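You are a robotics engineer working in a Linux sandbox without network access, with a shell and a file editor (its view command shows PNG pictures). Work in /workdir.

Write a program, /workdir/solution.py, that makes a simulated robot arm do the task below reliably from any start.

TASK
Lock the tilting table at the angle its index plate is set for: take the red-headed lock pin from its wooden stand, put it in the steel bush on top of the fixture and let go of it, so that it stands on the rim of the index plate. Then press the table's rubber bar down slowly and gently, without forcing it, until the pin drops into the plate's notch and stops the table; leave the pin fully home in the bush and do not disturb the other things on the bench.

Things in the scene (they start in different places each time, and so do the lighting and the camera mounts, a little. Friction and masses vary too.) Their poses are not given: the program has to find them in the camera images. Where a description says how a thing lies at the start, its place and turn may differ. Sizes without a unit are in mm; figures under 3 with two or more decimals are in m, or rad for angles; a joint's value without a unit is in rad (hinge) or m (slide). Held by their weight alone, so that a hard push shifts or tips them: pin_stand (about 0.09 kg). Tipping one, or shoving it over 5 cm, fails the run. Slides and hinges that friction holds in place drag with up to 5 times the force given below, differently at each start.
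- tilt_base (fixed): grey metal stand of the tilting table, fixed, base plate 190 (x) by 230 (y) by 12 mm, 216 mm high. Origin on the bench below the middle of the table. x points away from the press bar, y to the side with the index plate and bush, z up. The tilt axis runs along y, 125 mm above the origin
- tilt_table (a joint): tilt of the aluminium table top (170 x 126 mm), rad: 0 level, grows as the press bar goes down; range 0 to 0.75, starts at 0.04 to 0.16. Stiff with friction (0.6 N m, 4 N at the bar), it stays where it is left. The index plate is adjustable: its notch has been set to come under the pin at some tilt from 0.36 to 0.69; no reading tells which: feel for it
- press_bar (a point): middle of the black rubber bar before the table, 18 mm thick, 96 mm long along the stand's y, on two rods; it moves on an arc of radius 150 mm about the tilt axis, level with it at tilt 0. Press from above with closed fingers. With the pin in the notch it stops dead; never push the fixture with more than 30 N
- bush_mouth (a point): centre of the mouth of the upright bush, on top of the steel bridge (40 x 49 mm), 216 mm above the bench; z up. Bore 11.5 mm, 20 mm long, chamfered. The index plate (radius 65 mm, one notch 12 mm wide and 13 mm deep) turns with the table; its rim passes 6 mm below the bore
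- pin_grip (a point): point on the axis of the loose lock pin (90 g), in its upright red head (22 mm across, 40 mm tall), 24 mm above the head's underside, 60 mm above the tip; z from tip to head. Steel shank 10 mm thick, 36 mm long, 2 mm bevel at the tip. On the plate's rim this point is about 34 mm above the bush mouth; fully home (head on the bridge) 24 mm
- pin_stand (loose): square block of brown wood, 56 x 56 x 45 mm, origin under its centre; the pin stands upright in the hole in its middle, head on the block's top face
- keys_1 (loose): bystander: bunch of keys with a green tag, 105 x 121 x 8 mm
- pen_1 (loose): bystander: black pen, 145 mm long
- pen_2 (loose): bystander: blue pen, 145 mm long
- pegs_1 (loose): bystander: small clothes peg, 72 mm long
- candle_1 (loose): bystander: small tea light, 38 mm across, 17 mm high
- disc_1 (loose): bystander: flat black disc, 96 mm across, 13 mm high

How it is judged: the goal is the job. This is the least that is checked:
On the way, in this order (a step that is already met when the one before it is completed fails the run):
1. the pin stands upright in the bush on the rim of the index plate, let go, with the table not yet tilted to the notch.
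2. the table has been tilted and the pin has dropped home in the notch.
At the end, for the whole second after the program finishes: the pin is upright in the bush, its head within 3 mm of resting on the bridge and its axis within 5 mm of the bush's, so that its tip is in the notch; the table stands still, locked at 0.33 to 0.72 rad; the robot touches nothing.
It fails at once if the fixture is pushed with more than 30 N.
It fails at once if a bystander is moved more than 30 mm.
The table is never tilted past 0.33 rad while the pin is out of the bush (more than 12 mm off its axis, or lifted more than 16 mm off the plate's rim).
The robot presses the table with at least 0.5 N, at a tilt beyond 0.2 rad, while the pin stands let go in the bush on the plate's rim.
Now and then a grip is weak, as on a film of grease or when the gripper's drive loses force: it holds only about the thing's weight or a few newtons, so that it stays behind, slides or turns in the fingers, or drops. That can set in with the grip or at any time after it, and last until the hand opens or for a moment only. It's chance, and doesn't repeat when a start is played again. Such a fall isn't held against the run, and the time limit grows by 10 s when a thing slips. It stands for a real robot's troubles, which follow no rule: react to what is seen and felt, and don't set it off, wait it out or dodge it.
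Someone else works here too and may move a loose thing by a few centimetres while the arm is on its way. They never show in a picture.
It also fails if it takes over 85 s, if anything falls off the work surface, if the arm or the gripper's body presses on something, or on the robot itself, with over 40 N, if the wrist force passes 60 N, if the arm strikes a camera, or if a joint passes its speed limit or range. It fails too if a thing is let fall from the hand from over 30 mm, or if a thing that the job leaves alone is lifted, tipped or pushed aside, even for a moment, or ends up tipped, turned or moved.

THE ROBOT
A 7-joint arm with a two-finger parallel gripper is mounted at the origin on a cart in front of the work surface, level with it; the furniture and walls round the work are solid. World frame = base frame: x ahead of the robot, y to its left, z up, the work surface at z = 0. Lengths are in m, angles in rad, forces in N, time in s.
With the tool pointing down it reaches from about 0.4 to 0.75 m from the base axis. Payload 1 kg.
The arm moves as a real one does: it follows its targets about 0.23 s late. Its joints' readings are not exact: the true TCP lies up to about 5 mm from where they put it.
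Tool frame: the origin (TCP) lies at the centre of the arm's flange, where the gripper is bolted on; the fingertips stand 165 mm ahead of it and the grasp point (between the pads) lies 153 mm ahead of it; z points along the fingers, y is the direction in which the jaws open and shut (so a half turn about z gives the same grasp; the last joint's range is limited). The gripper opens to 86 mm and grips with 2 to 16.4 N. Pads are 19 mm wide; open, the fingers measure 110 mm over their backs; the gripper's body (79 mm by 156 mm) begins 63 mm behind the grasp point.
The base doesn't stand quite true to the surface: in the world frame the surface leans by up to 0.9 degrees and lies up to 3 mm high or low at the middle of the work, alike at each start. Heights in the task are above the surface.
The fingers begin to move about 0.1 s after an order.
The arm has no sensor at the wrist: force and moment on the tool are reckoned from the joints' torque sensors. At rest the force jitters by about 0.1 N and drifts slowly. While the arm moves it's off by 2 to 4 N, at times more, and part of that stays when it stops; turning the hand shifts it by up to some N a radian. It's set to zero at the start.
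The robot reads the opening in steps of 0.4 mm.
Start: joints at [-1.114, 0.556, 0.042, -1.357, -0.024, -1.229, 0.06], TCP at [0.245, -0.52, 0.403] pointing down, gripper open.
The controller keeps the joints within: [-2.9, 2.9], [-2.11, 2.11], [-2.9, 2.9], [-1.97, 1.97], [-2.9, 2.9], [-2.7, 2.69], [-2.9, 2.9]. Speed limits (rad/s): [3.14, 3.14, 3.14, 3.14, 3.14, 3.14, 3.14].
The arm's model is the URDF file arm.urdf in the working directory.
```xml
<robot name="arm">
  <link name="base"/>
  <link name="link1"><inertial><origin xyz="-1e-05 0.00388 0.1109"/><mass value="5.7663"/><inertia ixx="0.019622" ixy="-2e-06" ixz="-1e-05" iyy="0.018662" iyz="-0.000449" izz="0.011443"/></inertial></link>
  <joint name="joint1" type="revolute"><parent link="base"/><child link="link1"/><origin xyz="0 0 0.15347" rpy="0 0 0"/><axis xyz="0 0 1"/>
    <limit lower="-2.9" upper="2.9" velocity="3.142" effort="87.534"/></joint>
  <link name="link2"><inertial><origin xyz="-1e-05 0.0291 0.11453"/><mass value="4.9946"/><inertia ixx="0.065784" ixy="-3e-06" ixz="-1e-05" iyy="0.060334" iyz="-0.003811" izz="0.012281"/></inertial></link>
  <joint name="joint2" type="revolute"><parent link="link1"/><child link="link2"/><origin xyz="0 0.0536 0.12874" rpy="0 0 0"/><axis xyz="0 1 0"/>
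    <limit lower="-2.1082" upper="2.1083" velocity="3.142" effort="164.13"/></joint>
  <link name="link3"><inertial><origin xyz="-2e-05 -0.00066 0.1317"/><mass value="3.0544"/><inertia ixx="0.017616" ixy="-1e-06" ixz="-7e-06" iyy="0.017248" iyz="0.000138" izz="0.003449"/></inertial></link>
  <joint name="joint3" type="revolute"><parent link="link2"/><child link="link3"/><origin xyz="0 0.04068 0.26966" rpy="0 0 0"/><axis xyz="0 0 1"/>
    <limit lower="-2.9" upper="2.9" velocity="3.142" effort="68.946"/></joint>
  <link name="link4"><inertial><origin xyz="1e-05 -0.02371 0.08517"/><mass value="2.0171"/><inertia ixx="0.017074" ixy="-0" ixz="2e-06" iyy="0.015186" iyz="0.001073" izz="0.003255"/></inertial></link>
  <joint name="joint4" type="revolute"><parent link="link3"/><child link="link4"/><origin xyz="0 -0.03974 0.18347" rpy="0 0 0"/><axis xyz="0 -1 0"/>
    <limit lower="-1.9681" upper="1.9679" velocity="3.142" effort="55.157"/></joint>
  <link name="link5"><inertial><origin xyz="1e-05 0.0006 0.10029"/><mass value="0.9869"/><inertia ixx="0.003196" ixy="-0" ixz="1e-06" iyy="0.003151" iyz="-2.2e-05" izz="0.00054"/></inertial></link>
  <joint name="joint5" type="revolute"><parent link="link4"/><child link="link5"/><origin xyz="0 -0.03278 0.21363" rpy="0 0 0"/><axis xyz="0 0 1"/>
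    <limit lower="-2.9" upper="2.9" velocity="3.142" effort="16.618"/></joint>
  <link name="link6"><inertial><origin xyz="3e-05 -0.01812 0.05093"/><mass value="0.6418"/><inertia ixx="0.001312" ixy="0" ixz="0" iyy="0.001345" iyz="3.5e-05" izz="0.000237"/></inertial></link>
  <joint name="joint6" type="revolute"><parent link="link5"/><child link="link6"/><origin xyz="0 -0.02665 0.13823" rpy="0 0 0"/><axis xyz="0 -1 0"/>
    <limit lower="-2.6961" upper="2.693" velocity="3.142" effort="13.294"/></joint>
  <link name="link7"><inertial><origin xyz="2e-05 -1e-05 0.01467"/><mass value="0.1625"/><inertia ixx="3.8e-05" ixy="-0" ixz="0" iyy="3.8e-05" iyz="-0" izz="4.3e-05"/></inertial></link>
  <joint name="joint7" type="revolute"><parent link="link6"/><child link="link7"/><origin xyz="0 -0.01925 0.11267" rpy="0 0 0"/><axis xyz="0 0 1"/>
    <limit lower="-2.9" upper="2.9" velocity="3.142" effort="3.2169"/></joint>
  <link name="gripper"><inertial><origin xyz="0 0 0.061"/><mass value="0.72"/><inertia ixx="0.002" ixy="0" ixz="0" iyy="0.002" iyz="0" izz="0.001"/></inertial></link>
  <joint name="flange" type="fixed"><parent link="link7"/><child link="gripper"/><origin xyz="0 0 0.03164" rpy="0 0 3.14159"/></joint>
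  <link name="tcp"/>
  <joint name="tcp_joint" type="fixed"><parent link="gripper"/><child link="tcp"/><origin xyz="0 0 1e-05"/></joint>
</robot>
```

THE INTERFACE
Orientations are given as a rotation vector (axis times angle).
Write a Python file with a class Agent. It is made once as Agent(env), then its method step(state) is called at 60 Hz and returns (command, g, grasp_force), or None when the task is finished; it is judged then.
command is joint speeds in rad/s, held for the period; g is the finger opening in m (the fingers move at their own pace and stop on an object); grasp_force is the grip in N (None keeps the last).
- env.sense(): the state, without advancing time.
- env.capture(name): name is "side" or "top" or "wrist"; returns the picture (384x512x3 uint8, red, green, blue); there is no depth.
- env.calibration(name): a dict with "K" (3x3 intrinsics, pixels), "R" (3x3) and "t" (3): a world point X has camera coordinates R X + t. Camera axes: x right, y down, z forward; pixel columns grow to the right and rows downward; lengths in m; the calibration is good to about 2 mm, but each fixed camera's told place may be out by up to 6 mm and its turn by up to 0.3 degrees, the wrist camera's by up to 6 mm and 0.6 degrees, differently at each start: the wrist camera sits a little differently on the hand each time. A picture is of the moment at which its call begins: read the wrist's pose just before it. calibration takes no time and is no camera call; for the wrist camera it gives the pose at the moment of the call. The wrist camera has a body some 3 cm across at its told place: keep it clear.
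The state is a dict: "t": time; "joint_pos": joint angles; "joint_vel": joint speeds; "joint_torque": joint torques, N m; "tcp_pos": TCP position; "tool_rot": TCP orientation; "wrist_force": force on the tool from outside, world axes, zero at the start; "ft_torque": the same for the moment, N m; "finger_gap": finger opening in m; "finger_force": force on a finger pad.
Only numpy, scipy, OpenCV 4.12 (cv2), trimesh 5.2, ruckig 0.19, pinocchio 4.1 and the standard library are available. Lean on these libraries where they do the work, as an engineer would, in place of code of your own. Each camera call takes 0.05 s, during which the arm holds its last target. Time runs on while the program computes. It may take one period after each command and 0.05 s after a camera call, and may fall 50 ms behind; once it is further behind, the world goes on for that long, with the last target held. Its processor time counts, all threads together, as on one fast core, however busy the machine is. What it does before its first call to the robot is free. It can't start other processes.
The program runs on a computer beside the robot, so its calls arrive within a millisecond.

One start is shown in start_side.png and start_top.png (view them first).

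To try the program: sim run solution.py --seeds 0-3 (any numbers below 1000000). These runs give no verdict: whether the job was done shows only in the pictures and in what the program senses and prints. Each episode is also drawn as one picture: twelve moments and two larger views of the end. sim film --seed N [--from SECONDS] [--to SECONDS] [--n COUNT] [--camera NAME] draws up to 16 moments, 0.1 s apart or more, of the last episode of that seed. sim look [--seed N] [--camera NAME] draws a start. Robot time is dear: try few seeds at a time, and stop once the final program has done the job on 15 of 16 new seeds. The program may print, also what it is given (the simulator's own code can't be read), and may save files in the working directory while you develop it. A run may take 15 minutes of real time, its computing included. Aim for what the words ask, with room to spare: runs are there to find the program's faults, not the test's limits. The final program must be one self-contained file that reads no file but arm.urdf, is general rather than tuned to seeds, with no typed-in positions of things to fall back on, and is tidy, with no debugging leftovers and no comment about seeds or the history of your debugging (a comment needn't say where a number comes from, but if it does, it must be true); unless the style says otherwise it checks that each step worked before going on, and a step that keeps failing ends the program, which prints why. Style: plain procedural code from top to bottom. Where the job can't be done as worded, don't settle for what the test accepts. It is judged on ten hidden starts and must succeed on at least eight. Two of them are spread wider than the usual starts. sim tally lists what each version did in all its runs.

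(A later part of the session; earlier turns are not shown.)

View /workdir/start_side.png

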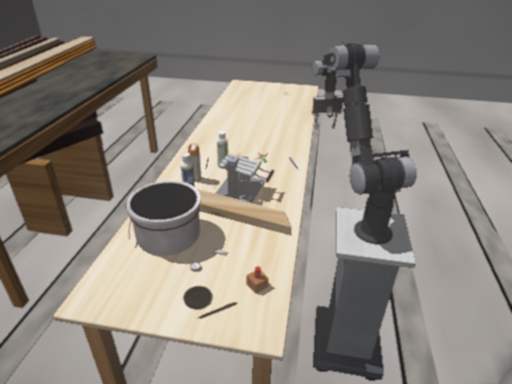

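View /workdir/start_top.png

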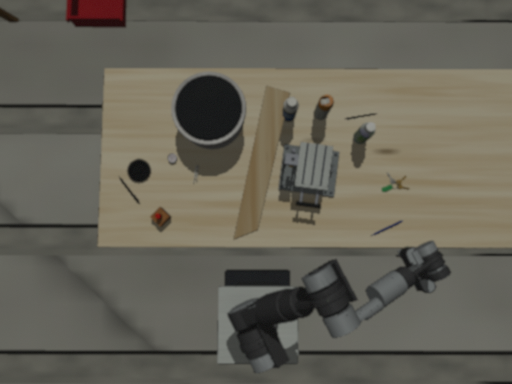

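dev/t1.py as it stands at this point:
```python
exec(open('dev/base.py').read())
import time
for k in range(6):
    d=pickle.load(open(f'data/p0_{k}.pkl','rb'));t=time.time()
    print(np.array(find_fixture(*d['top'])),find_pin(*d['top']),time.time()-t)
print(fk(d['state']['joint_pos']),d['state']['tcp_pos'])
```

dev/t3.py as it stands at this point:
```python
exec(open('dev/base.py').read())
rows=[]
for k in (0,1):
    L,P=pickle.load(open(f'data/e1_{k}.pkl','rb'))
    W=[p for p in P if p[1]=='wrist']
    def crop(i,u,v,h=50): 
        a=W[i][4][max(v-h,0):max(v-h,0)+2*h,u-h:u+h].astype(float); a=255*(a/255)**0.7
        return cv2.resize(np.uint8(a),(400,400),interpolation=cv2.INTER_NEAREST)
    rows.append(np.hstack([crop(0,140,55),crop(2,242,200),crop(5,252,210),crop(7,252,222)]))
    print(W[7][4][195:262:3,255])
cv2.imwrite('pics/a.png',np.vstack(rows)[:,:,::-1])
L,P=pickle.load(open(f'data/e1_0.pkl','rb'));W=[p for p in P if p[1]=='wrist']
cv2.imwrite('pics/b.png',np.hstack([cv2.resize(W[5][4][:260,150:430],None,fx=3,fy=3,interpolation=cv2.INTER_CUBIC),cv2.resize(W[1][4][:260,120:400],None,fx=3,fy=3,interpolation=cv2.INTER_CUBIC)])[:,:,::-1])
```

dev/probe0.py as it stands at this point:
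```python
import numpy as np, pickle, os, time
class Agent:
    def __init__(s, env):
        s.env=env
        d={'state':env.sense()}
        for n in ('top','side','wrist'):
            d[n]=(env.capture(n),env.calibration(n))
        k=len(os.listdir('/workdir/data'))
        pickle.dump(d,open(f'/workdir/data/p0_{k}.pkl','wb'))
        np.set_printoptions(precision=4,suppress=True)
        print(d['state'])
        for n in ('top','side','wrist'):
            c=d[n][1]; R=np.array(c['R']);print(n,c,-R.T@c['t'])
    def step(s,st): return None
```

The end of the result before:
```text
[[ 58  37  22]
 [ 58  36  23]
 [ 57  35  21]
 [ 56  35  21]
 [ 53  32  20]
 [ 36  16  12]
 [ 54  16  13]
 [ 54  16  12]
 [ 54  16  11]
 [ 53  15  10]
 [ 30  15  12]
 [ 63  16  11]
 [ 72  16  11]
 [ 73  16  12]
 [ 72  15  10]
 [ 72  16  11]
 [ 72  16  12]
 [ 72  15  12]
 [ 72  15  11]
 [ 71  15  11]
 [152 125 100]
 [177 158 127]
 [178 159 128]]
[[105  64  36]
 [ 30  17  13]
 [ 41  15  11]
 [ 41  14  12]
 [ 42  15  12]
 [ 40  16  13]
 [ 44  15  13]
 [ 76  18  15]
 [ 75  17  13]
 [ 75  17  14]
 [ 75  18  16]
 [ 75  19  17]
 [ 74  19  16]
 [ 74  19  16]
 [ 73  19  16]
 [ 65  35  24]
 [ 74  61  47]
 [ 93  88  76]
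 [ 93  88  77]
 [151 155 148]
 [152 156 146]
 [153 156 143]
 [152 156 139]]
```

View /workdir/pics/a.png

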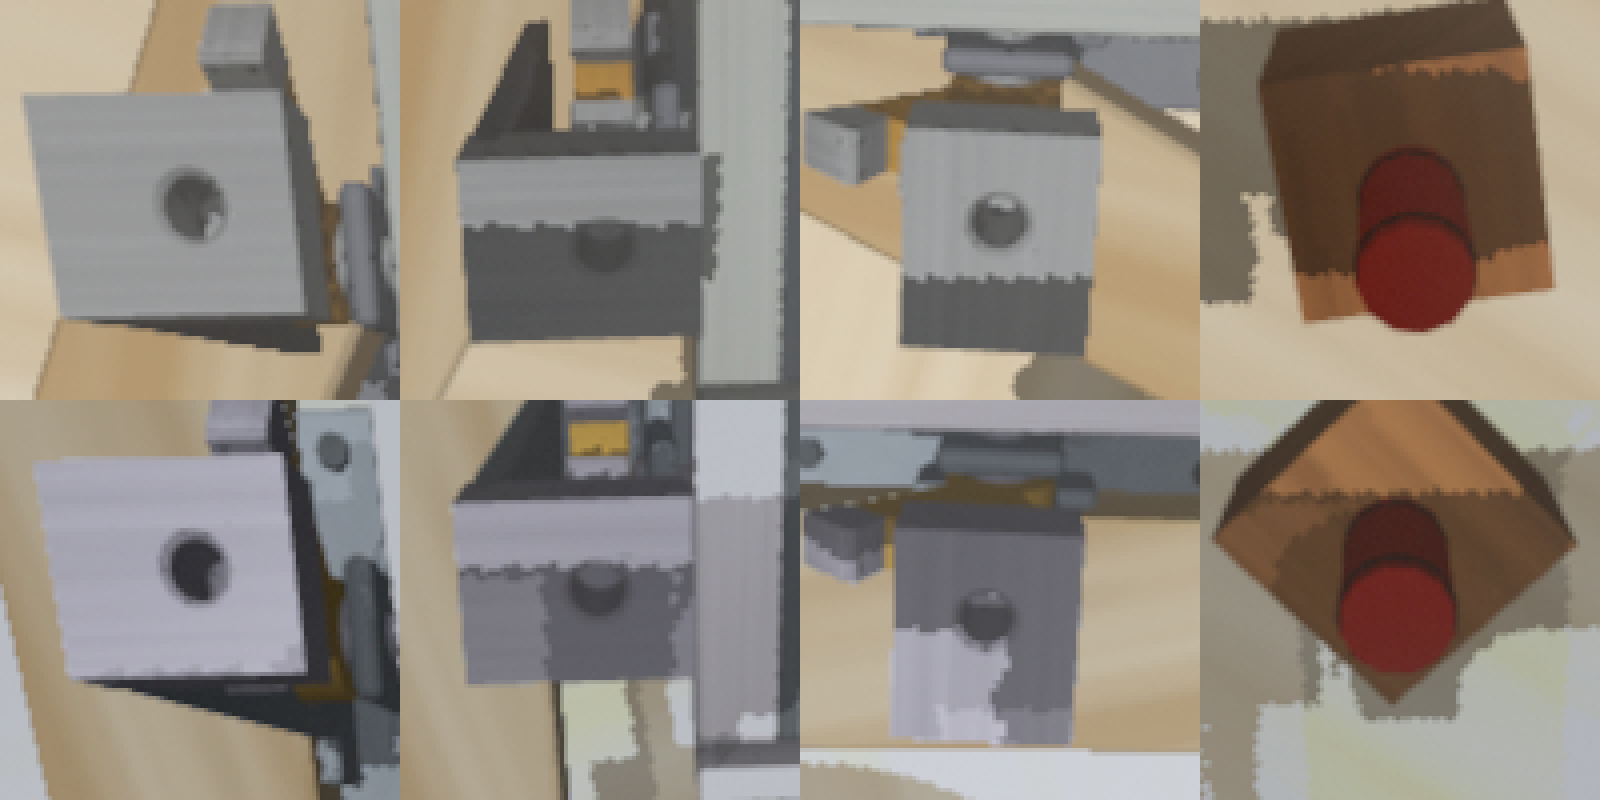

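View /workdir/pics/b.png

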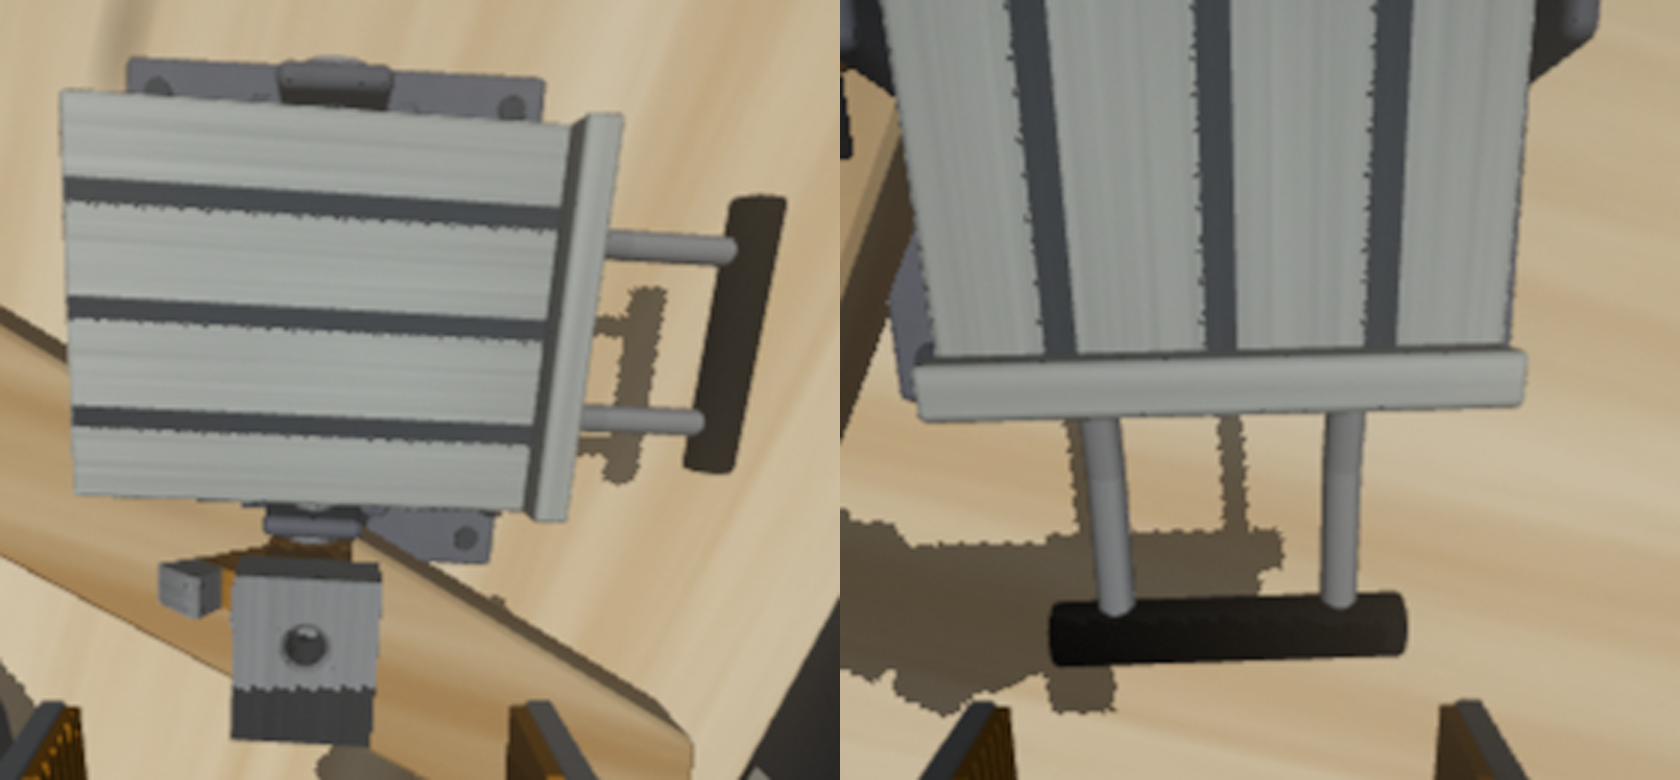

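```bash
cd /workdir; cat > dev/t4.py <<'E'
exec(open('dev/base.py').read())
from scipy.optimize import least_squares
from scipy.ndimage import map_coordinates
import time,sys
def rv(v): return cv2.Rodrigues(np.asarray(v,float))[0]
def line(a,b,n,pol):
    a,b=np.array(a,float),np.array(b,float);s=np.linspace(0,1,n)[:,None]
    return np.c_[a+s*(b-a),np.tile((b-a)/np.linalg.norm(b-a),(n,1)),np.full(n,pol)]
G0=dict(h=.030,gs=.035,gw=.004,yb=.085,y0=.066,y1=.115,r=.0065,xe=.085,ys=.063,bx=.02,rb=.009,R=.15,zb=.216,lb=.048)
def model(x,G,cam):
    # normal n = tangent x up ; polarity +1: brighter on right of direction (seen from above)
    h=G['h'];T=[]
    for y in(-G['gs'],0,G['gs']):
        T+=[line((-.06,y-G['gw'],h),(.08,y-G['gw'],h),14,1),line((.08,y+G['gw'],h),(-.06,y+G['gw'],h),14,1)]
    T+=[line((G['xe'],-.058,h),(G['xe'],.058,h),20,0),line((-.06,-G['ys'],h),(.08,-G['ys'],h),10,0),line((-.06,G['ys'],h),(.08,G['ys'],h),10,0)]
    Rf=rv([x[3],x[4],0])@rv([0,0,x[5]]);Rt=Rf@rv([0,-x[6],0]);o=x[:3]+Rf@[0,0,.125]
    c=Rt.T@(cam-o)-[-G['R'],0,0];n=np.array([c[2],0,-c[0]]);n*=G['rb']/np.linalg.norm(n);b=np.array([-G['R'],0,0]);e=np.array([0,.044,0])
    T+=[line(b+n-e,b+n+e,16,1),line(b-n+e,b-n-e,16,1)]
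    T=np.vstack(T);T=np.c_[T[:,:3]@Rt.T+o,T[:,3:6]@Rt.T,T[:,6]]
    z=G['zb'];bx=G['bx'];y0,y1=G['y0'],G['y1'];m=.003
    B=[line((-bx,y0+m,z),(-bx,y1-m,z),14,0),line((bx,y0+m,z),(bx,y1-m,z),14,0),line((-bx+m,y0,z),(bx-m,y0,z),12,0),line((-bx+m,y1,z),(bx-m,y1,z),12,0)]
    a=np.linspace(0,2*np.pi,24,endpoint=False)
    B+=[np.c_[G['r']*np.cos(a),G['yb']+G['r']*np.sin(a),0*a+z,-np.sin(a),np.cos(a),0*a,0*a+1]]
    B=np.vstack(B);B=np.c_[B[:,:3]@Rf.T+x[:3],B[:,3:6]@Rf.T,B[:,6]]
    return np.vstack([T,B])
def camera(v,x):
    s,c=v[2],v[3];Rt=rv(s['tool_rot']);C=-c['R'].T@c['t']+Rt@x[7:10];R=rv(x[10:13])@c['R'];return c['K'],R,C
def proj(cam,X):
    K,R,C=cam;p=(X-C)@R.T@K.T;return p[:,:2]/p[:,2:]
def pads(v):
    s=v[2];Rt=rv(s['tool_rot']);g=s['finger_gap']/2
    P=np.vstack([line((-.006,-g,.165),(.006,-g,.165),8,0),line((-.006,g,.165),(.006,g,.165),8,0)])
    return np.c_[P[:,:3]@Rt.T+s['tcp_pos'],P[:,3:6]@Rt.T,P[:,6]]
def pts(v,x,G):
    cam=camera(v,x);M=np.vstack([model(x,G,cam[2]),pads(v)]);return cam,M,proj(cam,M[:,:3])
def measure(v,x,G,shift,rng):
    cam,M,p=pts(v,x,G);t=proj(cam,M[:,:3]+1e-4*M[:,3:6])-p;t/=np.linalg.norm(t,axis=1)[:,None];n=np.c_[-t[:,1],t[:,0]]
    g=cv2.GaussianBlur(np.log(v[4].astype(np.float32)+15),(0,0),0.8)
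    gx=cv2.Sobel(g,-1,1,0)/8;gy=cv2.Sobel(g,-1,0,1)/8
    def resp(q):
        q=np.float32(q);d=cv2.remap(gx,q,None,cv2.INTER_LINEAR)*n[:,0,None,None]+cv2.remap(gy,q,None,cv2.INTER_LINEAR)*n[:,1,None,None]
        return np.where(M[:,6:7]==0,np.linalg.norm(d,axis=2)/1.73,d.mean(2))
    ispad=np.arange(len(p))>=len(p)-16
    ok=(p[:,0]>8)&(p[:,0]<504)&(p[:,1]>8)&((p[:,1]<215)|((abs(p[:,0]-253)<55)&(p[:,1]<320)))
    if shift:
        S=np.mgrid[-shift:shift+1,-shift:shift+1].reshape(2,-1).T
        sc=np.clip(resp(p[:,None]+S),-.08,.08)[ok].sum(0).reshape(2*shift+1,-1);sc=cv2.GaussianBlur(sc,(0,0),1.5)
        p=p+S[sc.argmax()];print('shift',S[sc.argmax()])
    else: ok|=ispad
    s=np.arange(-rng,rng+.01,.1);r=resp(p[:,None]+s[None,:,None]*n[:,None]);i=(r*np.exp(-.5*(s/rng)**2)).argmax(1)
    ok&=(i>0)&(i<len(s)-1)&(r[np.arange(len(i)),i]>.015)
    return ok,(p+s[i,None]*n)[ok],n[ok]
SIG=np.array([.02,.02,.004,.01,.01,.05,.05,.004,.004,.004,.007,.007,.007])
for k in (0,1):
    L,P=pickle.load(open(f'data/e1_{k}.pkl','rb'))
    _,X,Y,yaw=find_fixture(P[0][4],P[0][3]);V=P[2:8]
    x0=np.r_[X,Y,0,0,0,yaw,.1,np.zeros(6)];x=x0.copy();G=dict(G0);free=[f for f in G0 if f not in('zb','lb','R','xe')]
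    for it,(sh,rng) in enumerate([(25,6),(0,5),(0,4),(0,3),(0,2),(0,2)]):
        obs=[measure(v,x,G,sh,rng) for v in V]
        def f(z):
            g=dict(G0);g.update({a:G0[a]+b for a,b in zip(free,z[13:])})
            return np.concatenate([((pts(v,z,g)[2][ok]-q)*n).sum(1) for v,(ok,q,n) in zip(V,obs)]+[(z[:13]-x0)/SIG*.5,z[13:]/.01*.5])
        r=least_squares(f,np.r_[x,[G[a]-G0[a] for a in free]],loss='soft_l1' if it<2 else 'cauchy',f_scale=.5,x_scale=.001,max_nfev=15)
        x=r.x[:13];G.update({a:G0[a]+b for a,b in zip(free,r.x[13:])})
        print(it,len(r.fun),np.median(abs(r.fun)))
    print(x,{a:round(b*1000,1) for a,b in G.items()})
    ims=[]
    for v in V:
        im=cv2.resize(v[4][:300,60:460],None,fx=1.6,fy=1.6,interpolation=cv2.INTER_CUBIC)
        for p in pts(v,x,G)[2]: cv2.circle(im,tuple(np.int32(((p-[60,0]+.5)*1.6-.5)*16)),14,(255,0,0),-1,cv2.LINE_AA,4)
        ims.append(im)
    cv2.imwrite(f'pics/{"ab"[k]}.png',np.vstack([np.hstack(ims[:3]),np.hstack(ims[3:])])[:,:,::-1])
E
time python3 dev/t4.py
```

View /workdir/pics/a.png

```text
shift [-3  1]
shift [-1  0]
shift [-3  1]
shift [-4  0]
shift [-4  1]
shift [-6 -1]
0 1039 0.30287802021716037
1 1175 0.27402256988825424
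2 1171 0.263345216361277
3 1162 0.22169483746038265
4 1160 0.20357841446085528
5 1160 0.2004911345655064
[ 0.6181 -0.1312 -0.0013  0.0113  0.0108  0.2772  0.091   0.0006  0.0047  0.0023 -0.0054 -0.0005 -0.0068] {'h': np.float64(18.1), 'gs': np.float64(35.0), 'gw': np.float64(3.5), 'yb': np.float64(86.6), 'y0': np.float64(66.9), 'y1': np.float64(115.7), 'r': np.float64(5.8), 'xe': 85.0, 'ys': np.float64(62.2), 'bx': np.float64(20.0), 'rb': np.float64(8.7), 'R': 150.0, 'zb': 216.0, 'lb': 48.0}
shift [ -6 -10]
shift [ -9 -16]
shift [ -7 -13]
shift [ 10 -11]
shift [ -5 -14]
shift [-12   1]
0 1032 0.3202294223428681
1 1169 0.2682606161618289
2 1171 0.2602889842355363
3 1164 0.23936985541177727
4 1158 0.2013760763749869
5 1158 0.2003516194915798
[ 0.6532 -0.177  -0.0028  0.0257  0.0071 -0.2468  0.1244 -0.0035  0.0013 -0.0034 -0.0085  0.003  -0.0105] {'h': np.float64(18.6), 'gs': np.float64(35.1), 'gw': np.float64(3.5), 'yb': np.float64(87.7), 'y0': np.float64(67.7), 'y1': np.float64(116.6), 'r': np.float64(5.9), 'xe': 85.0, 'ys': np.float64(62.4), 'bx': np.float64(20.0), 'rb': np.float64(8.6), 'R': 150.0, 'zb': 216.0, 'lb': 48.0}

real	0m7.512s
user	0m23.932s
sys	0m0.144s
```

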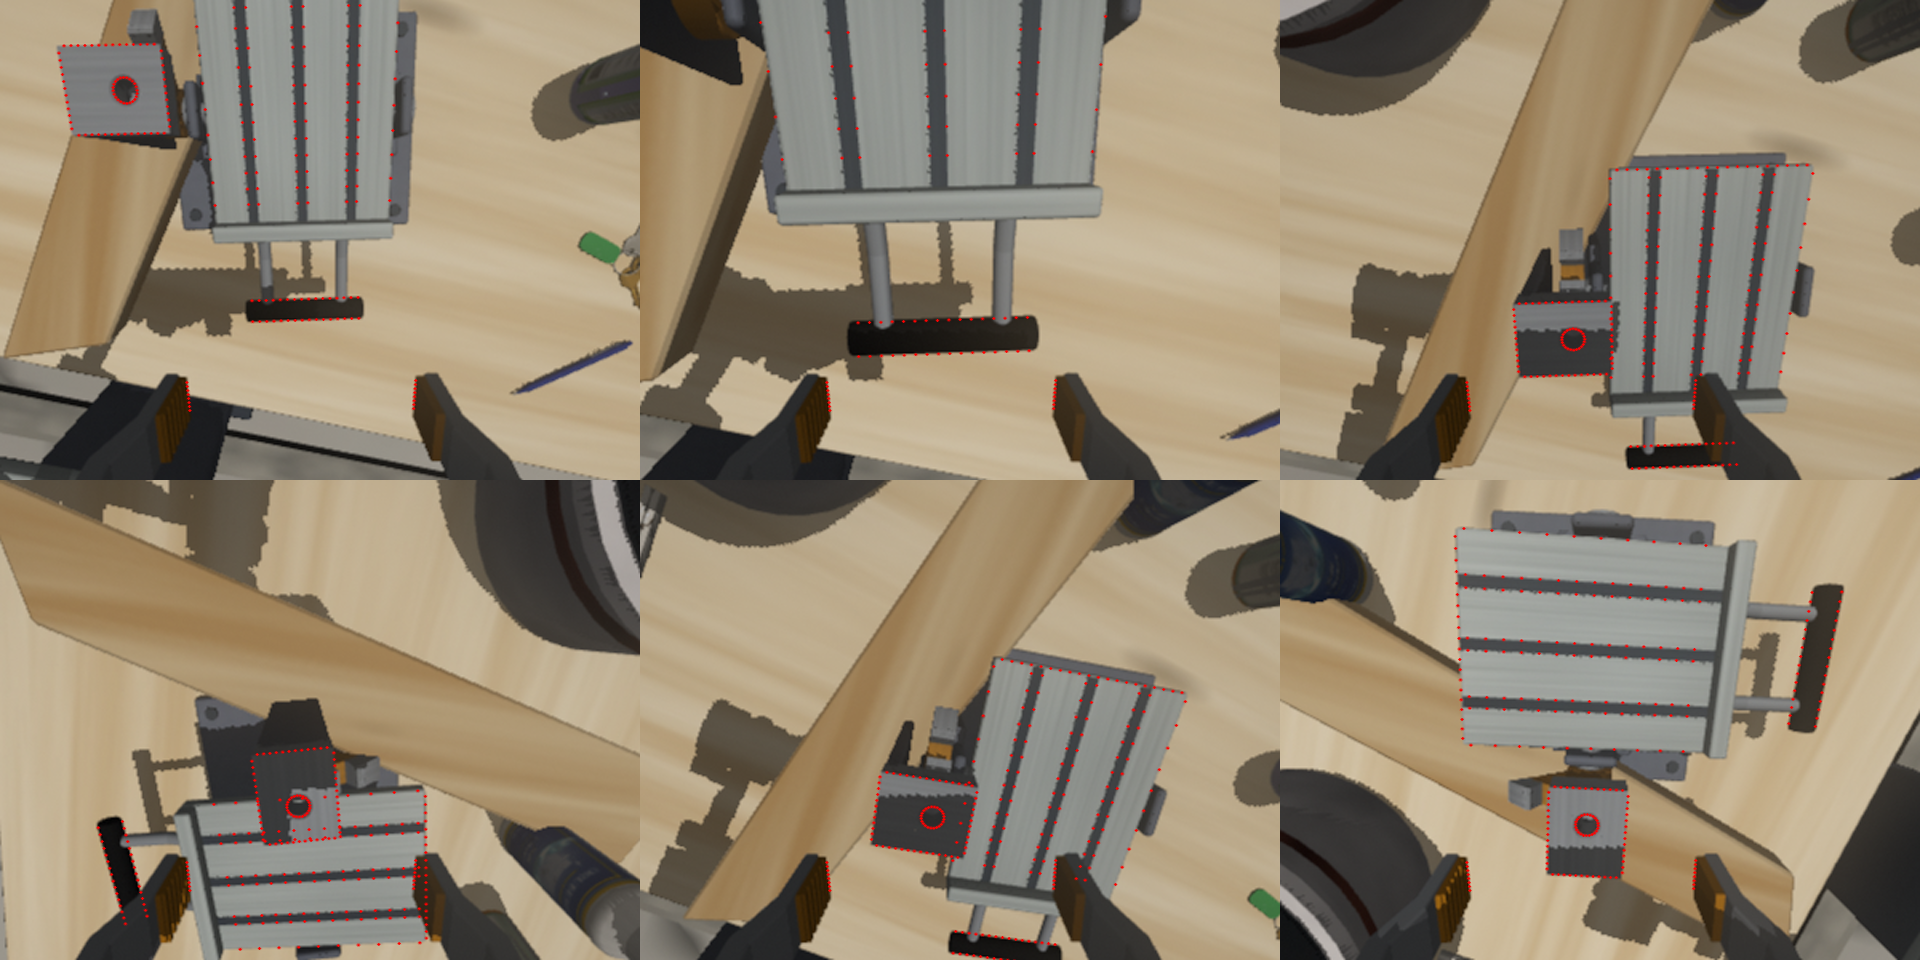

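```bash
cd /workdir; cat > solution.py <<'E'
"""Put the lock pin in the bush of the tilting table, then press the table down until it locks."""
import os
from types import SimpleNamespace

import cv2
import numpy as np
import pinocchio
import ruckig
from scipy.optimize import least_squares
from scipy.spatial.transform import Rotation

cv2.setNumThreads(1)

DT = 1 / 60
X, Y, Z = np.eye(3)
GRASP_POINT = 0.153
FINGERTIP = 0.012
OPEN = 0.086
FULL_GRIP = 16.4
JOINT_LIMIT = np.array([2.9, 2.11, 2.9, 1.97, 2.9, 2.69, 2.9]) - 0.03
JOINT_SPEED = 2.4

AXIS_HEIGHT = 0.125
TABLE_TOP = 0.018
GROOVES = (-0.035, 0.0, 0.035)
GROOVE_HALF_WIDTH = 0.0035
BAR_ARM = 0.150
BAR_RADIUS = 0.009
BUSH = np.array([0.0, 0.087, 0.216])
BORE_RADIUS = 0.00575
RIM_DEPTH = 0.026
HEAD_RADIUS = 0.011
HEAD_LENGTH = 0.040
SHANK_LENGTH = 0.036
HEAD_TO_TIP = HEAD_LENGTH / 2 + SHANK_LENGTH
STAND_HEIGHT = 0.045
TRAVEL_HEIGHT = 0.285

MODEL = pinocchio.buildModelFromUrdf(os.path.join(os.path.dirname(os.path.abspath(__file__)), "arm.urdf")) if False else pinocchio.buildModelFromUrdf("arm.urdf")
DATA = MODEL.createData()
TCP = MODEL.getFrameId("tcp")

robot = SimpleNamespace()


class Failure(Exception):
    """A step did not work; the text says why."""


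def note(*a):
    print(f"{robot.state['t']:.1f}", *a)


# ---------------------------------------------------------------- motion

def turn(vector):
    return pinocchio.exp3(np.asarray(vector, float))


def unit(vector):
    return vector / np.linalg.norm(vector)


def pointing_down(yaw, lean=0.0):
    return turn(yaw * Z) @ turn(-lean * Y) @ np.diag([1.0, -1.0, -1.0])


def bearing(vector):
    return np.arctan2(vector[1], vector[0])


def hand_pose(q):
    pinocchio.framesForwardKinematics(MODEL, DATA, q)
    flange = DATA.oMf[TCP]
    return flange.translation + GRASP_POINT * flange.rotation[:, 2], flange.rotation.copy()


def solve_joints(q, point, rot, rounds=3):
    for _ in range(rounds):
        at, facing = hand_pose(q)
        error = np.r_[point - at - GRASP_POINT * (rot - facing)[:, 2], pinocchio.log3(rot @ facing.T)]
        jacobian = pinocchio.computeFrameJacobian(MODEL, DATA, q, TCP, pinocchio.LOCAL_WORLD_ALIGNED)
        jacobian[:, 2] = 0
        step = jacobian.T @ np.linalg.solve(jacobian @ jacobian.T + 1e-4 * np.eye(6), error)
        q = np.clip(q + step / max(1, np.abs(step).max() / 0.2), -JOINT_LIMIT, JOINT_LIMIT)
        q[3] = min(q[3], -0.15)
    return q


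def reachable(point, rot):
    at, facing = hand_pose(solve_joints(robot.target, point, rot, 40))
    return np.linalg.norm(at - point) < 0.001 and np.linalg.norm(facing - rot) < 0.01


def tick(q):
    speed = (q - robot.target) / DT
    speed /= max(1, np.abs(speed).max() / JOINT_SPEED)
    robot.target = robot.target + speed * DT
    robot.state = yield speed, robot.opening, robot.grip
    robot.force += 0.3 * (robot.state["wrist_force"] - robot.force)


def pause(seconds):
    for _ in range(round(seconds / DT)):
        yield from tick(robot.target)


def settle():
    for _ in range(60):
        yield from tick(robot.target)
        if np.abs(robot.state["joint_pos"] - robot.target).max() < 0.001:
            return


def move(point, rot, speed=0.45, stop=None):
    start, facing = hand_pose(robot.target)
    swing = pinocchio.log3(rot @ facing.T)
    request, path = ruckig.InputParameter(1), ruckig.Trajectory(1)
    length = max(np.linalg.norm(point - start), 0.25 * np.linalg.norm(swing), 1e-5)
    request.target_position = [length]
    request.max_velocity, request.max_acceleration, request.max_jerk = [speed], [1.0], [8.0]
    ruckig.Ruckig(1).calculate(request, path)
    for t in np.arange(DT, path.duration + DT, DT):
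        share = path.at_time(min(t, path.duration))[0][0] / length
        yield from tick(solve_joints(robot.target, start + share * (point - start), turn(share * swing) @ facing))
        if stop and stop():
            return True
    return False


def set_fingers(opening, grip=FULL_GRIP):
    robot.opening, robot.grip = opening, grip
    yield from pause(0.25)
    gaps = []
    while len(gaps) < 90 and (len(gaps) < 8 or abs(gaps[-1] - gaps[-8]) > 0.0005):
        yield from tick(robot.target)
        gaps.append(robot.state["finger_gap"])


# ---------------------------------------------------------------- cameras

def look(name):
    state, told = robot.env.sense(), robot.env.calibration(name)
    view = SimpleNamespace(image=robot.env.capture(name), K=told["K"], R=told["R"], eye=-told["R"].T @ told["t"],
                           gap=state["finger_gap"])
    view.point, view.rot = hand_pose(state["joint_pos"])
    return remounted(view, robot.mount) if name == "wrist" else view


def remounted(view, mount):
    return SimpleNamespace(**{**vars(view), "eye": view.eye + view.rot @ mount[:3], "R": turn(mount[3:]) @ view.R})


def project(view, points):
    seen = (points - view.eye) @ view.R.T @ view.K.T
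    return seen[..., :2] / seen[..., 2:]


def at_height(view, pixel, height):
    ray = view.R.T @ np.linalg.solve(view.K, [*pixel, 1.0])
    return view.eye + ray * (height - view.eye[2]) / ray[2]


def gradients(image):
    smooth = cv2.GaussianBlur(image.astype(np.float32), (0, 0), 0.8)
    return cv2.Sobel(smooth, -1, 1, 0) / 8, cv2.Sobel(smooth, -1, 0, 1) / 8


def slopes(gradient, pixels, normals):
    """Colour gradient along each normal, at a row of pixels per normal."""
    along_u, along_v = (cv2.remap(g, pixels.astype(np.float32), None, cv2.INTER_LINEAR) for g in gradient)
    return along_u * normals[:, 0, None, None] + along_v * normals[:, 1, None, None]


# ---------------------------------------------------------------- finding the fixture

WORK_AREA = np.array([[0.25, -0.75], [1.05, 0.75]])


def spot_fixture(view):
    cell, half, height = 0.004, 45, AXIS_HEIGHT + TABLE_TOP
    corner = np.r_[WORK_AREA[0] - half * cell / 2, height]
    size = ((WORK_AREA[1] - WORK_AREA[0]) / cell + half).astype(int)
    warp = view.K @ view.R @ np.column_stack([cell * X, cell * Y, corner - view.eye])
    plan = cv2.warpPerspective(view.image, warp, tuple(size), flags=cv2.INTER_LINEAR | cv2.WARP_INVERSE_MAP)
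    dark = cv2.morphologyEx(np.log(plan.astype(np.float32).mean(2) + 10), cv2.MORPH_BLACKHAT, np.ones((9, 9)))
    dark = np.minimum(dark, 0.5)
    dy, dx = np.mgrid[-half:half + 1, -half:half + 1] * cell
    matches = []
    for yaw in np.radians(np.arange(-90, 91, 3)):
        u, v = dx * np.cos(yaw) + dy * np.sin(yaw), dy * np.cos(yaw) - dx * np.sin(yaw)
        grooves = sum(np.exp(-((v - y) / 0.005) ** 2) for y in GROOVES) * (u > -0.072)
        bar = (abs(u + BAR_ARM) < BAR_RADIUS) & (abs(v) < 0.048)
        inside = ((abs(u) < 0.08) | (abs(u + BAR_ARM) < 0.025)) & (abs(v) < 0.057)
        pattern = (grooves + bar - (grooves + bar)[inside].mean()) * inside
        _, score, _, place = cv2.minMaxLoc(cv2.matchTemplate(dark, unit(pattern).astype(np.float32), cv2.TM_CCORR))
        matches.append((score, *(corner[:2] + (np.array(place) + half) * cell), yaw))
    score, x, y, yaw = max(matches)
    note('spot', score, x, y, yaw)
    if score < 2.5:
        raise Failure("the tilting table is not to be seen in the top picture")
    return np.array([x, y, 0, 0, 0, yaw, 0.1])


def edge(start, end, count, dark_left=False):
    start, end = np.array(start), np.array(end)
    return np.c_[np.linspace(start, end, count), np.tile(unit(end - start), (count, 1)), np.full(count, dark_left)]


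def table_edges():
    h, w = TABLE_TOP, GROOVE_HALF_WIDTH
    edges = [edge((0.085, -0.058, h), (0.085, 0.058, h), 20)]
    edges += [edge((-0.06, y, h), (0.08, y, h), 10) for y in (-0.0625, 0.0625)]
    edges += [edge((-0.06, y - w, h), (0.08, y - w, h), 14, True) for y in GROOVES]
    edges += [edge((0.08, y + w, h), (-0.06, y + w, h), 14, True) for y in GROOVES]
    return np.vstack(edges)


def bridge_edges():
    edges = [edge((x, -0.017, 0), (x, 0.026, 0), 14) for x in (-0.02, 0.02)]
    edges += [edge((-0.017, y, 0), (0.017, y, 0), 12) for y in (-0.02, 0.029)]
    a = np.linspace(0, 2 * np.pi, 24, endpoint=False)
    edges.append(np.c_[BORE_RADIUS * np.c_[np.cos(a), np.sin(a), 0 * a], -np.sin(a), np.cos(a), 0 * a, 1 + 0 * a])
    return np.vstack(edges)


TABLE_EDGES, BRIDGE_EDGES = table_edges(), bridge_edges()
BAR_EDGE = edge((0, -0.044, 0), (0, 0.044, 0), 16, True)
PAD_EDGE = edge((-0.006, 0, 0), (0.006, 0, 0), 8)


def placed(edges, point, rot):
    return np.c_[edges[:, :3] @ rot.T + point, edges[:, 3:6] @ rot.T, edges[:, 6]]


def stand_axes(fixture):
    return turn([fixture[3], fixture[4], 0]) @ turn(fixture[5] * Z)


def bush_mouth(fixture):
    return fixture[:3] + stand_axes(fixture) @ BUSH


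def table_frame(fixture, tilt):
    axes = stand_axes(fixture)
    return fixture[:3] + AXIS_HEIGHT * axes[:, 2], axes @ turn(-tilt * Y)


def expected_edges(view, fixture):
    hinge, table = table_frame(fixture, fixture[6])
    bar = hinge - BAR_ARM * table[:, 0]
    towards = table.T @ (view.eye - bar)
    side = BAR_RADIUS * table @ unit(np.array([towards[2], 0, -towards[0]]))
    pads = [placed(PAD_EDGE, view.point + view.rot @ [0, y, FINGERTIP], view.rot) for y in (-view.gap / 2, view.gap / 2)]
    return np.vstack([placed(TABLE_EDGES, hinge, table), placed(BRIDGE_EDGES, bush_mouth(fixture), stand_axes(fixture)),
                      placed(BAR_EDGE, bar + side, table), placed(BAR_EDGE, bar - side, table * [-1, -1, 1]), *pads])


def match_edges(view, gradient, fixture, shift, reach):
    edges = expected_edges(view, fixture)
    pixels = project(view, edges[:, :3])
    along = project(view, edges[:, :3] + 1e-4 * edges[:, 3:6]) - pixels
    normals = np.c_[-along[:, 1], along[:, 0]] / np.linalg.norm(along, axis=1)[:, None]

    def strength(places):
        slope = slopes(gradient, places, normals)
        return np.where(edges[:, 6:] > 0, slope.mean(2), np.abs(slope).mean(2))

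    u, v = pixels.T
    usable = (u > 8) & (u < 504) & (v > 8) & ((v < 215) | ((abs(u - 253) < 55) & (v < 320)))
    if shift:
        shifts = np.mgrid[-shift:shift + 1, -shift:shift + 1].reshape(2, -1).T
        scores = np.clip(strength(pixels[:, None] + shifts), -0.08, 0.08)[usable].sum(0)
        pixels = pixels + shifts[cv2.GaussianBlur(scores.reshape(2 * shift + 1, -1), (0, 0), 1.5).argmax()]
    else:
        usable[-2 * len(PAD_EDGE):] = True
    steps = np.arange(-reach, reach + 0.01, 0.1)
    profile = strength(pixels[:, None] + steps[:, None] * normals[:, None])
    best = (profile * np.exp(-0.5 * (steps / reach) ** 2)).argmax(1)
    usable &= (best > 0) & (best < len(steps) - 1) & (profile.max(1) > 0.015)
    return usable, (pixels + steps[best, None] * normals)[usable], normals[usable]


def fit_fixture(views, fixture, spread, mount_spread):
    gradient = [gradients(np.log(view.image + np.float32(15))) for view in views]
    spread = np.r_[spread, mount_spread]
    guess, change = np.r_[fixture, np.zeros(6)], np.zeros(13)

    def misfit(change):
        values = guess + change * spread
        errors = []
        for view, (usable, pixels, normals) in zip(views, matches):
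            view = remounted(view, values[7:])
            errors.append(((project(view, expected_edges(view, values[:7])[usable, :3]) - pixels) * normals).sum(1))
        return np.concatenate(errors + [0.5 * change])

    for shift, reach in ((28, 6), (0, 5), (0, 4), (0, 3), (0, 2)):
        values = guess + change * spread
        matches = [match_edges(remounted(view, values[7:]), g, values[:7], shift, reach) for view, g in zip(views, gradient)]
        result = least_squares(misfit, change, loss="soft_l1" if reach > 4 else "cauchy", f_scale=0.5, max_nfev=8)
        change = result.x
    values = guess + change * spread
    good = np.sum(abs(result.fun[:-13]) < 0.8) / len(views)
    note('fit', values, good, np.median(abs(result.fun)))
    return values[:7], values[7:], good


def overview_pose(fixture):
    return fixture[:3] + stand_axes(fixture) @ [-0.10, 0, TRAVEL_HEIGHT], pointing_down(fixture[5])


def survey_fixture():
    fixture = spot_fixture(look("top"))
    views = []
    for x, y, swing in ((-0.03, 0.06, -1.3), (-0.10, 0.0, 0.0), (-0.03, 0.0, 1.3)):
        yield from move(fixture[:3] + stand_axes(fixture) @ [x, y, TRAVEL_HEIGHT], pointing_down(fixture[5] + swing))
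        yield from settle()
        if not views:
            robot.target = robot.state["joint_pos"].copy()
        views.append(look("wrist"))
    fixture, robot.mount, good = fit_fixture(views, fixture, [0.02, 0.02, 0.005, 0.01, 0.01, 0.05, 0.05],
                                             [0.004] * 3 + [0.007] * 3)
    if good < 80:
        raise Failure("the wrist pictures do not fit the shape of the tilting table")
    return fixture


# ---------------------------------------------------------------- finding the pin

def redness(image):
    r, g, b = np.moveaxis(image.astype(np.float32), 2, 0)
    return (r - g - 2 * abs(g - b)) / (r + 15)


def red_blobs(view, level=0.15):
    mask = cv2.morphologyEx(np.uint8(redness(view.image) > level), cv2.MORPH_CLOSE, np.ones((5, 5)))
    return [c[:, 0].astype(float) for c in cv2.findContours(mask, cv2.RETR_EXTERNAL, cv2.CHAIN_APPROX_NONE)[0]]


def spot_pin(view):
    red = cv2.GaussianBlur(redness(view.image), (0, 0), 1.0)
    (x0, y0), (x1, y1) = WORK_AREA
    area = np.zeros(red.shape, np.uint8)
    cv2.fillPoly(area, [np.int32(project(view, np.array([[x0, y0, 0], [x1, y0, 0], [x1, y1, 0], [x0, y1, 0]])))], 1)
    _, score, _, pixel = cv2.minMaxLoc(red, area)
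    note('spot pin', score, pixel)
    if score < 0.1:
        raise Failure("the pin is not to be seen in the top picture")
    return at_height(view, pixel, STAND_HEIGHT + HEAD_LENGTH / 2)


def head_outline(view, near):
    """Outline, to a part of a pixel, of the red patch of about the head's size that lies closest to a point."""
    size = view.K[0, 0] * HEAD_RADIUS / np.linalg.norm(near - view.eye)
    blobs = [b for b in red_blobs(view) if 1.5 < cv2.contourArea(np.float32(b)) / size ** 2 < 25]
    if not blobs:
        raise Failure("the pin's head is not to be seen in the wrist picture")
    outline = min(blobs, key=lambda b: np.linalg.norm(b.mean(0) - project(view, near)))
    along = np.roll(outline, 3, 0) - np.roll(outline, -3, 0)
    normals = np.c_[along[:, 1], -along[:, 0]] / np.maximum(np.linalg.norm(along, axis=1), 1e-6)[:, None]
    steps = np.arange(-1.0, 2.5, 0.1)
    profile = np.linalg.norm(slopes(gradients(view.image), outline[:, None] + steps[:, None] * normals[:, None], normals), axis=2)
    return outline + steps[profile.argmax(1), None] * normals


def head_shape():
    a = np.linspace(0, 2 * np.pi, 32, endpoint=False)
    rings = [(HEAD_RADIUS - inset, end * (HEAD_LENGTH / 2 - 0.001 + inset)) for end in (-1, 1) for inset in (0, 0.001)]
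    return np.vstack([np.c_[r * np.cos(a), r * np.sin(a), z + 0 * a] for r, z in rings])


HEAD_SHAPE = head_shape()


def fit_head(sightings, centre, axes, spread):
    def pose(change):
        shift = change * spread
        return centre + axes @ shift[:3], axes @ turn([shift[3], shift[4], 0])

    def misfit(change):
        point, rot = pose(change)
        errors = []
        for view, outline in sightings:
            corners = project(view, HEAD_SHAPE @ rot.T + point)
            hull = corners[cv2.convexHull(np.float32(corners), returnPoints=False)[:, 0]]
            sides = np.roll(hull, -1, 0) - hull
            normals = np.c_[sides[:, 1], -sides[:, 0]] / np.linalg.norm(sides, axis=1)[:, None]
            errors.append((outline @ normals.T - (hull * normals).sum(1)).max(1))
        return np.concatenate(errors + [change])

    result = least_squares(misfit, np.zeros(5), loss="soft_l1", f_scale=0.5, max_nfev=25)
    error = np.percentile(abs(result.fun[:-5]), 75)
    note('head', pose(result.x)[0], result.x * spread, error)
    return *pose(result.x), error


# ---------------------------------------------------------------- the job

def take_pin(place):
    rot = pointing_down(bearing(place))
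    yield from move(np.r_[place[:2], TRAVEL_HEIGHT] - 0.06 * rot[:, 0], rot)
    yield from move(place + 0.09 * Z - 0.06 * rot[:, 0], rot)
    yield from settle()
    view = look("wrist")
    first = view, head_outline(view, place)
    place = at_height(view, first[1].mean(0), place[2])
    place, axes, error = fit_head([first], place, np.eye(3), [0.02, 0.02, 0.005, 0.01, 0.01])
    yield from move(place + 0.055 * Z, rot)
    yield from settle()
    view = look("wrist")
    second = view, head_outline(view, place)
    place, axes, error = fit_head([first, second], place, np.eye(3), [0.02, 0.02, 0.01, 0.01, 0.01])
    yield from move(place + 0.04 * Z, rot, 0.1)
    yield from move(place, rot, 0.1)
    yield from settle()
    view = look("wrist")
    third = view, head_outline(view, place)
    place, axes, error = fit_head([first, second, third], place, np.eye(3), [0.02, 0.02, 0.01, 0.01, 0.01])
    yield from move(place, rot, 0.1)
    yield from set_fingers(0.0)
    note('gap', robot.state["finger_gap"], robot.state["finger_force"])
    held = pin_in_hand((np.zeros(3), np.diag([1.0, -1.0, -1.0])))
    yield from move(place + 0.06 * Z, rot, 0.1)
    yield from settle()
    held = pin_in_hand(held)
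    yield from move(np.r_[place[:2], TRAVEL_HEIGHT], rot)
    return held


def pin_in_hand(held):
    view = look("wrist")
    centre, axes = view.point + view.rot @ held[0], view.rot @ held[1]
    centre, axes, error = fit_head([(view, head_outline(view, centre))], centre, axes, [0.002, 0.001, 0.01, 0.01, 0.03])
    note('held', view.rot.T @ (centre - view.point), 'tip', view.rot.T @ (centre - HEAD_TO_TIP * axes[:, 2] - view.point))
    return view.rot.T @ (centre - view.point), view.rot.T @ axes


def insert_pin(fixture, held):
    mouth, up = bush_mouth(fixture), stand_axes(fixture)[:, 2]
    rot = pointing_down(bearing(mouth))
    tip = held[0] - HEAD_TO_TIP * held[1][:, 2]
    yield from move(mouth + 0.015 * up - rot @ tip, rot, 0.35)
    yield from settle()
    held = pin_in_hand(held)
    tip = held[0] - HEAD_TO_TIP * held[1][:, 2]
    yield from move(mouth + 0.005 * up - rot @ tip, rot, 0.05)
    yield from settle()
    look("wrist")
    robot.grip = 8.0
    yield from pause(0.2)
    tare = robot.force.copy()
    point = hand_pose(robot.target)[0]
    while True:
        force = robot.force - tare
        depth = (mouth - hand_pose(robot.state["joint_pos"])[0] - rot @ tip) @ up
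        if force @ up > 4 or depth > RIM_DEPTH + 0.003:
            break
        point = point - up * 0.006 * DT
        yield from tick(solve_joints(robot.target, point, rot))
    note('depth', depth, force)
    yield from tick(robot.state["joint_pos"])
    yield from pause(0.4)
    look("wrist")
    if depth < 0.015:
        raise Failure("blocked")
    yield from set_fingers(0.06)
    look("wrist")
    yield from move(point + 0.03 * Z - 0.05 * rot[:, 0], rot, 0.2)


def pin_height(fixture):
    yield from move(*overview_pose(fixture))
    yield from settle()
    view = look("wrist")
    axes = stand_axes(fixture)
    home = bush_mouth(fixture) + HEAD_LENGTH / 2 * axes[:, 2]
    centre, _, error = fit_head([(view, head_outline(view, home))], home, axes, [0.001, 0.001, 0.02, 0.02, 0.02])
    note('height', axes.T @ (centre - home))
    return (centre - home) @ axes[:, 2]


def press_table(fixture):
    def pose(tilt, slide, lean):
        hinge, table = table_frame(fixture, tilt)
        rot = pointing_down(fixture[5], lean)
        return hinge - (BAR_ARM - slide) * table[:, 0] - (BAR_RADIUS + FINGERTIP) * rot[:, 2], rot

    for lean in np.arange(0.3, -0.21, -0.05):
        if all(reachable(*pose(tilt, -0.008, lean)) for tilt in (-0.1, 0.15, 0.4, 0.75)):
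            break
    note('lean', lean)
    robot.opening, robot.grip = 0.0, FULL_GRIP
    tilt, slide = fixture[6] - 0.06, 0.0
    point, rot = pose(tilt, slide, lean)
    yield from move(point + 0.04 * Z, rot)
    yield from move(point, rot, 0.1)
    yield from settle()
    look("wrist")
    yield from pause(0.3)
    tare = robot.force.copy()
    n = 0
    while tilt < 0.75:
        _, table = table_frame(fixture, tilt)
        radial, _, push = table.T @ (robot.force - tare)
        if np.linalg.norm(robot.force - tare) > 22:
            break
        tilt += 0.005 / BAR_ARM * DT
        slide = np.clip(slide + 0.0004 * radial * DT, -0.010, 0.004)
        yield from tick(solve_joints(robot.target, *pose(tilt, slide, lean)))
        n += 1
        if n % 30 == 0:
            look("side")
            note('press', round(tilt, 3), round(slide, 4), table.T @ (robot.force - tare))
    point, rot = hand_pose(robot.state["joint_pos"])
    yield from move(point - 0.03 * rot[:, 2], rot, 0.1)
    yield from move(pose(0, 0, lean)[0] + 0.05 * Z, rot)
    robot.opening = OPEN


def job():
    place = spot_pin(look("top"))
    fixture = yield from survey_fixture()
    held = yield from take_pin(place)
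    yield from insert_pin(fixture, held)
    yield from pin_height(fixture)
    yield from press_table(fixture)
    yield from pin_height(fixture)


class Agent:
    def __init__(self, env):
        state = env.sense()
        vars(robot).update(env=env, state=state, target=state["joint_pos"].copy(), opening=OPEN, grip=FULL_GRIP,
                           force=np.zeros(3), mount=np.zeros(6))
        self.job, self.started = job(), False

    def step(self, state):
        try:
            command = self.job.send(state if self.started else None)
        except StopIteration:
            return None
        except Failure as why:
            print("Stopped:", why)
            return None
        self.started = True
        return command
E
sed -i 's/^MODEL = .*/MODEL = pinocchio.buildModelFromUrdf("arm.urdf")/; /^import os$/d' solution.py
cat > dev/tail.py <<'E'

import os, pickle, traceback
np.set_printoptions(precision=4, suppress=True, linewidth=200)
_LOG, _PICS = [], []
_look = look
def look(name):
    s = robot.env.sense(); v = _look(name); _PICS.append((name, s['t'], dict(vars(v)))); return v
_Agent = Agent
class Agent(_Agent):
    def step(self, s):
        _LOG.append(np.r_[s['t'], robot.target, s['joint_pos'], s['tcp_pos'], s['tool_rot'], s['wrist_force'], s['ft_torque'], s['finger_gap'], s['finger_force']])
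        try: c = _Agent.step(self, s)
        except Exception: traceback.print_exc(); print(traceback.format_exc()); c = None
        if c is None:
            import hashlib
            k = len([f for f in os.listdir('/workdir/data') if f.startswith('r_')])
            fn = f'/workdir/data/r_{k}_{os.getpid()}.pkl'
            pickle.dump((np.array(_LOG), _PICS), open(fn, 'wb')); print('saved', fn)
        return c
E
cat > dev/go.sh <<'E'
cat solution.py dev/tail.py $2 > dev/run.py; sim run dev/run.py --seeds $1
E
sh dev/go.sh 1
```

```text
seed 1: ran (55.18 s, 0.4 s of it while the program computed)
  peaks (forces smoothed over 0.04 s; joint_speed as a share of its limit): {'wrist_N': 23.25, 'joint_speed': 0.61}
  printed:
    0.0 spot pin 0.5667747259140015 (179, 184)
    0.0 spot 4.834258079528809 0.616 -0.128 0.2617993877991494
    6.8 fit [ 0.6182 -0.1307 -0.0018  0.0151  0.0101  0.2737  0.0859  0.001   0.0049  0.0026 -0.0039  0.0004 -0.0081] 213.66666666666666 0.2009085873714868
    10.2 head [0.5253 0.3085 0.0576] [ 0.0005  0.0002 -0.0074  0.0064 -0.0198] 0.5615585967589283
    11.4 head [0.5263 0.3095 0.0687] [0.001  0.001  0.0111 0.0009 0.02  ] 0.8813277419099563
    12.7 head [0.5261 0.3094 0.0686] [-0.0002 -0.0001 -0.0001 -0.0011  0.0311] 0.7870633587341871
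    13.5 gap 0.021535 16.374642848968506
    13.5 head [0.5257 0.3091 0.0681] [-0.0006 -0.0001 -0.0005  0.0141  0.0315] 0.49500685272344924
    13.5 held [-0.0006  0.0001  0.0005] tip [-0.0023 -0.0007  0.0565]
    14.7 head [0.5256 0.3086 0.1271] [ 0.      0.     -0.0002  0.0017 -0.011 ] 0.47702297905041746
    14.7 held [-0.0006  0.0001  0.0007] tip [-0.0017 -0.0008  0.0567]
    17.9 head [ 0.5982 -0.0505  0.2866] [ 0.0001  0.0001 -0.0001  0.0044 -0.012 ] 0.6036756990948504
    17.9 held [-0.0005  0.0001  0.0008] tip [-0.0009 -0.0011  0.0568]
    25.0 depth 0.02901054816430601 [0.4106 2.4655 3.4128]
    28.1 head [ 0.5968 -0.051   0.2451] [-0.0005 -0.0002  0.0095 -0.0076  0.0038] 0.6325170611615807
    28.1 height [-0.0005 -0.0002  0.0095]
    28.1 lean 0.25
    30.9 press 0.043 0.0 [ 0.3698  0.275  -0.043 ]
    31.4 press 0.059 0.0001 [ 0.2049 -0.0829 -0.1285]
    31.9 press 0.076 0.0001 [-0.3357  0.2699 -0.0991]
    32.5 press 0.093 -0.0 [-1.217   1.2828  4.0045]
    33.0 press 0.109 -0.0003 [-1.5998  1.5795  6.2945]
    33.6 press 0.126 -0.0007 [-1.7939  1.7984  6.2562]
    34.1 press 0.143 -0.001 [-1.1821  1.6829  5.9569]
    34.7 press 0.159 -0.0012 [-0.9227  1.7005  6.5318]
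    35.2 press 0.176 -0.0013 [-0.3306  2.0218  6.5679]
    35.8 press 0.193 -0.0014 [-0.3036  2.3201  6.7006]
    36.4 press 0.209 -0.0014 [-0.1402  2.9036  6.7946]
    36.9 press 0.226 -0.0014 [0.0092 2.3626 6.5195]
    37.5 press 0.243 -0.0013 [0.2787 2.1715 6.2248]
    38.0 press 0.259 -0.0013 [0.3944 2.4622 6.0082]
    38.5 press 0.276 -0.0012 [0.6594 1.9289 5.6736]
    39.1 press 0.293 -0.001 [0.9498 2.0206 5.9447]
    39.6 press 0.309 -0.0008 [0.9698 2.0916 6.036 ]
    40.2 press 0.326 -0.0007 [0.6041 2.0752 5.9743]
    40.8 press 0.343 -0.0006 [0.6424 2.1647 5.9984]
    41.3 press 0.359 -0.0004 [1.3467 2.0963 6.3291]
    41.9 press 0.376 -0.0002 [1.2868 2.2381 9.3789]
    42.4 press 0.393 0.0001 [1.5964 1.1439 6.3511]
    43.0 press 0.409 0.0004 [1.1252 0.5771 5.743 ]
    43.5 press 0.426 0.0006 [1.1265 0.5193 5.703 ]
    44.0 press 0.443 0.0009 [ 0.9863 -0.0324  5.6407]
    44.6 press 0.459 0.001 [ 0.8464 -0.1478  5.2124]
    45.1 press 0.476 0.0012 [ 0.3699 -0.6775  5.0125]
    45.7 press 0.493 0.0013 [ 0.452  -0.8812  5.096 ]
    46.2 press 0.509 0.0013 [-0.2389 -0.9259  5.2976]
    46.8 press 0.526 0.0013 [ 0.0867 -1.1898  5.5357]
    47.4 press 0.543 0.0013 [-0.0677 -1.0987  5.4723]
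    47.9 press 0.559 0.0014 [ 0.561  -1.1538  5.6847]
    48.5 press 0.576 0.0015 [ 1.2229 -1.1049  5.8112]
    49.0 press 0.593 0.0018 [ 1.149  -1.3177  5.9819]
    49.5 press 0.609 0.002 [ 1.2347 -1.5489  7.1535]
    50.1 press 0.626 0.0023 [ 1.9137 -1.0931 11.8593]
    50.6 press 0.643 0.0028 [ 3.1135 -0.6072 17.7713]
    53.8 head [ 0.5991 -0.0501  0.2369] [ 0.002  -0.0001  0.0013  0.0295  0.0786] 0.5717097568167357
    53.8 height [ 0.002  -0.0001  0.0013]
    saved /workdir/data/r_0_1283.pkl
seed 1 drawn, picture: /workdir/pics/film_9_1.png
1 run
```

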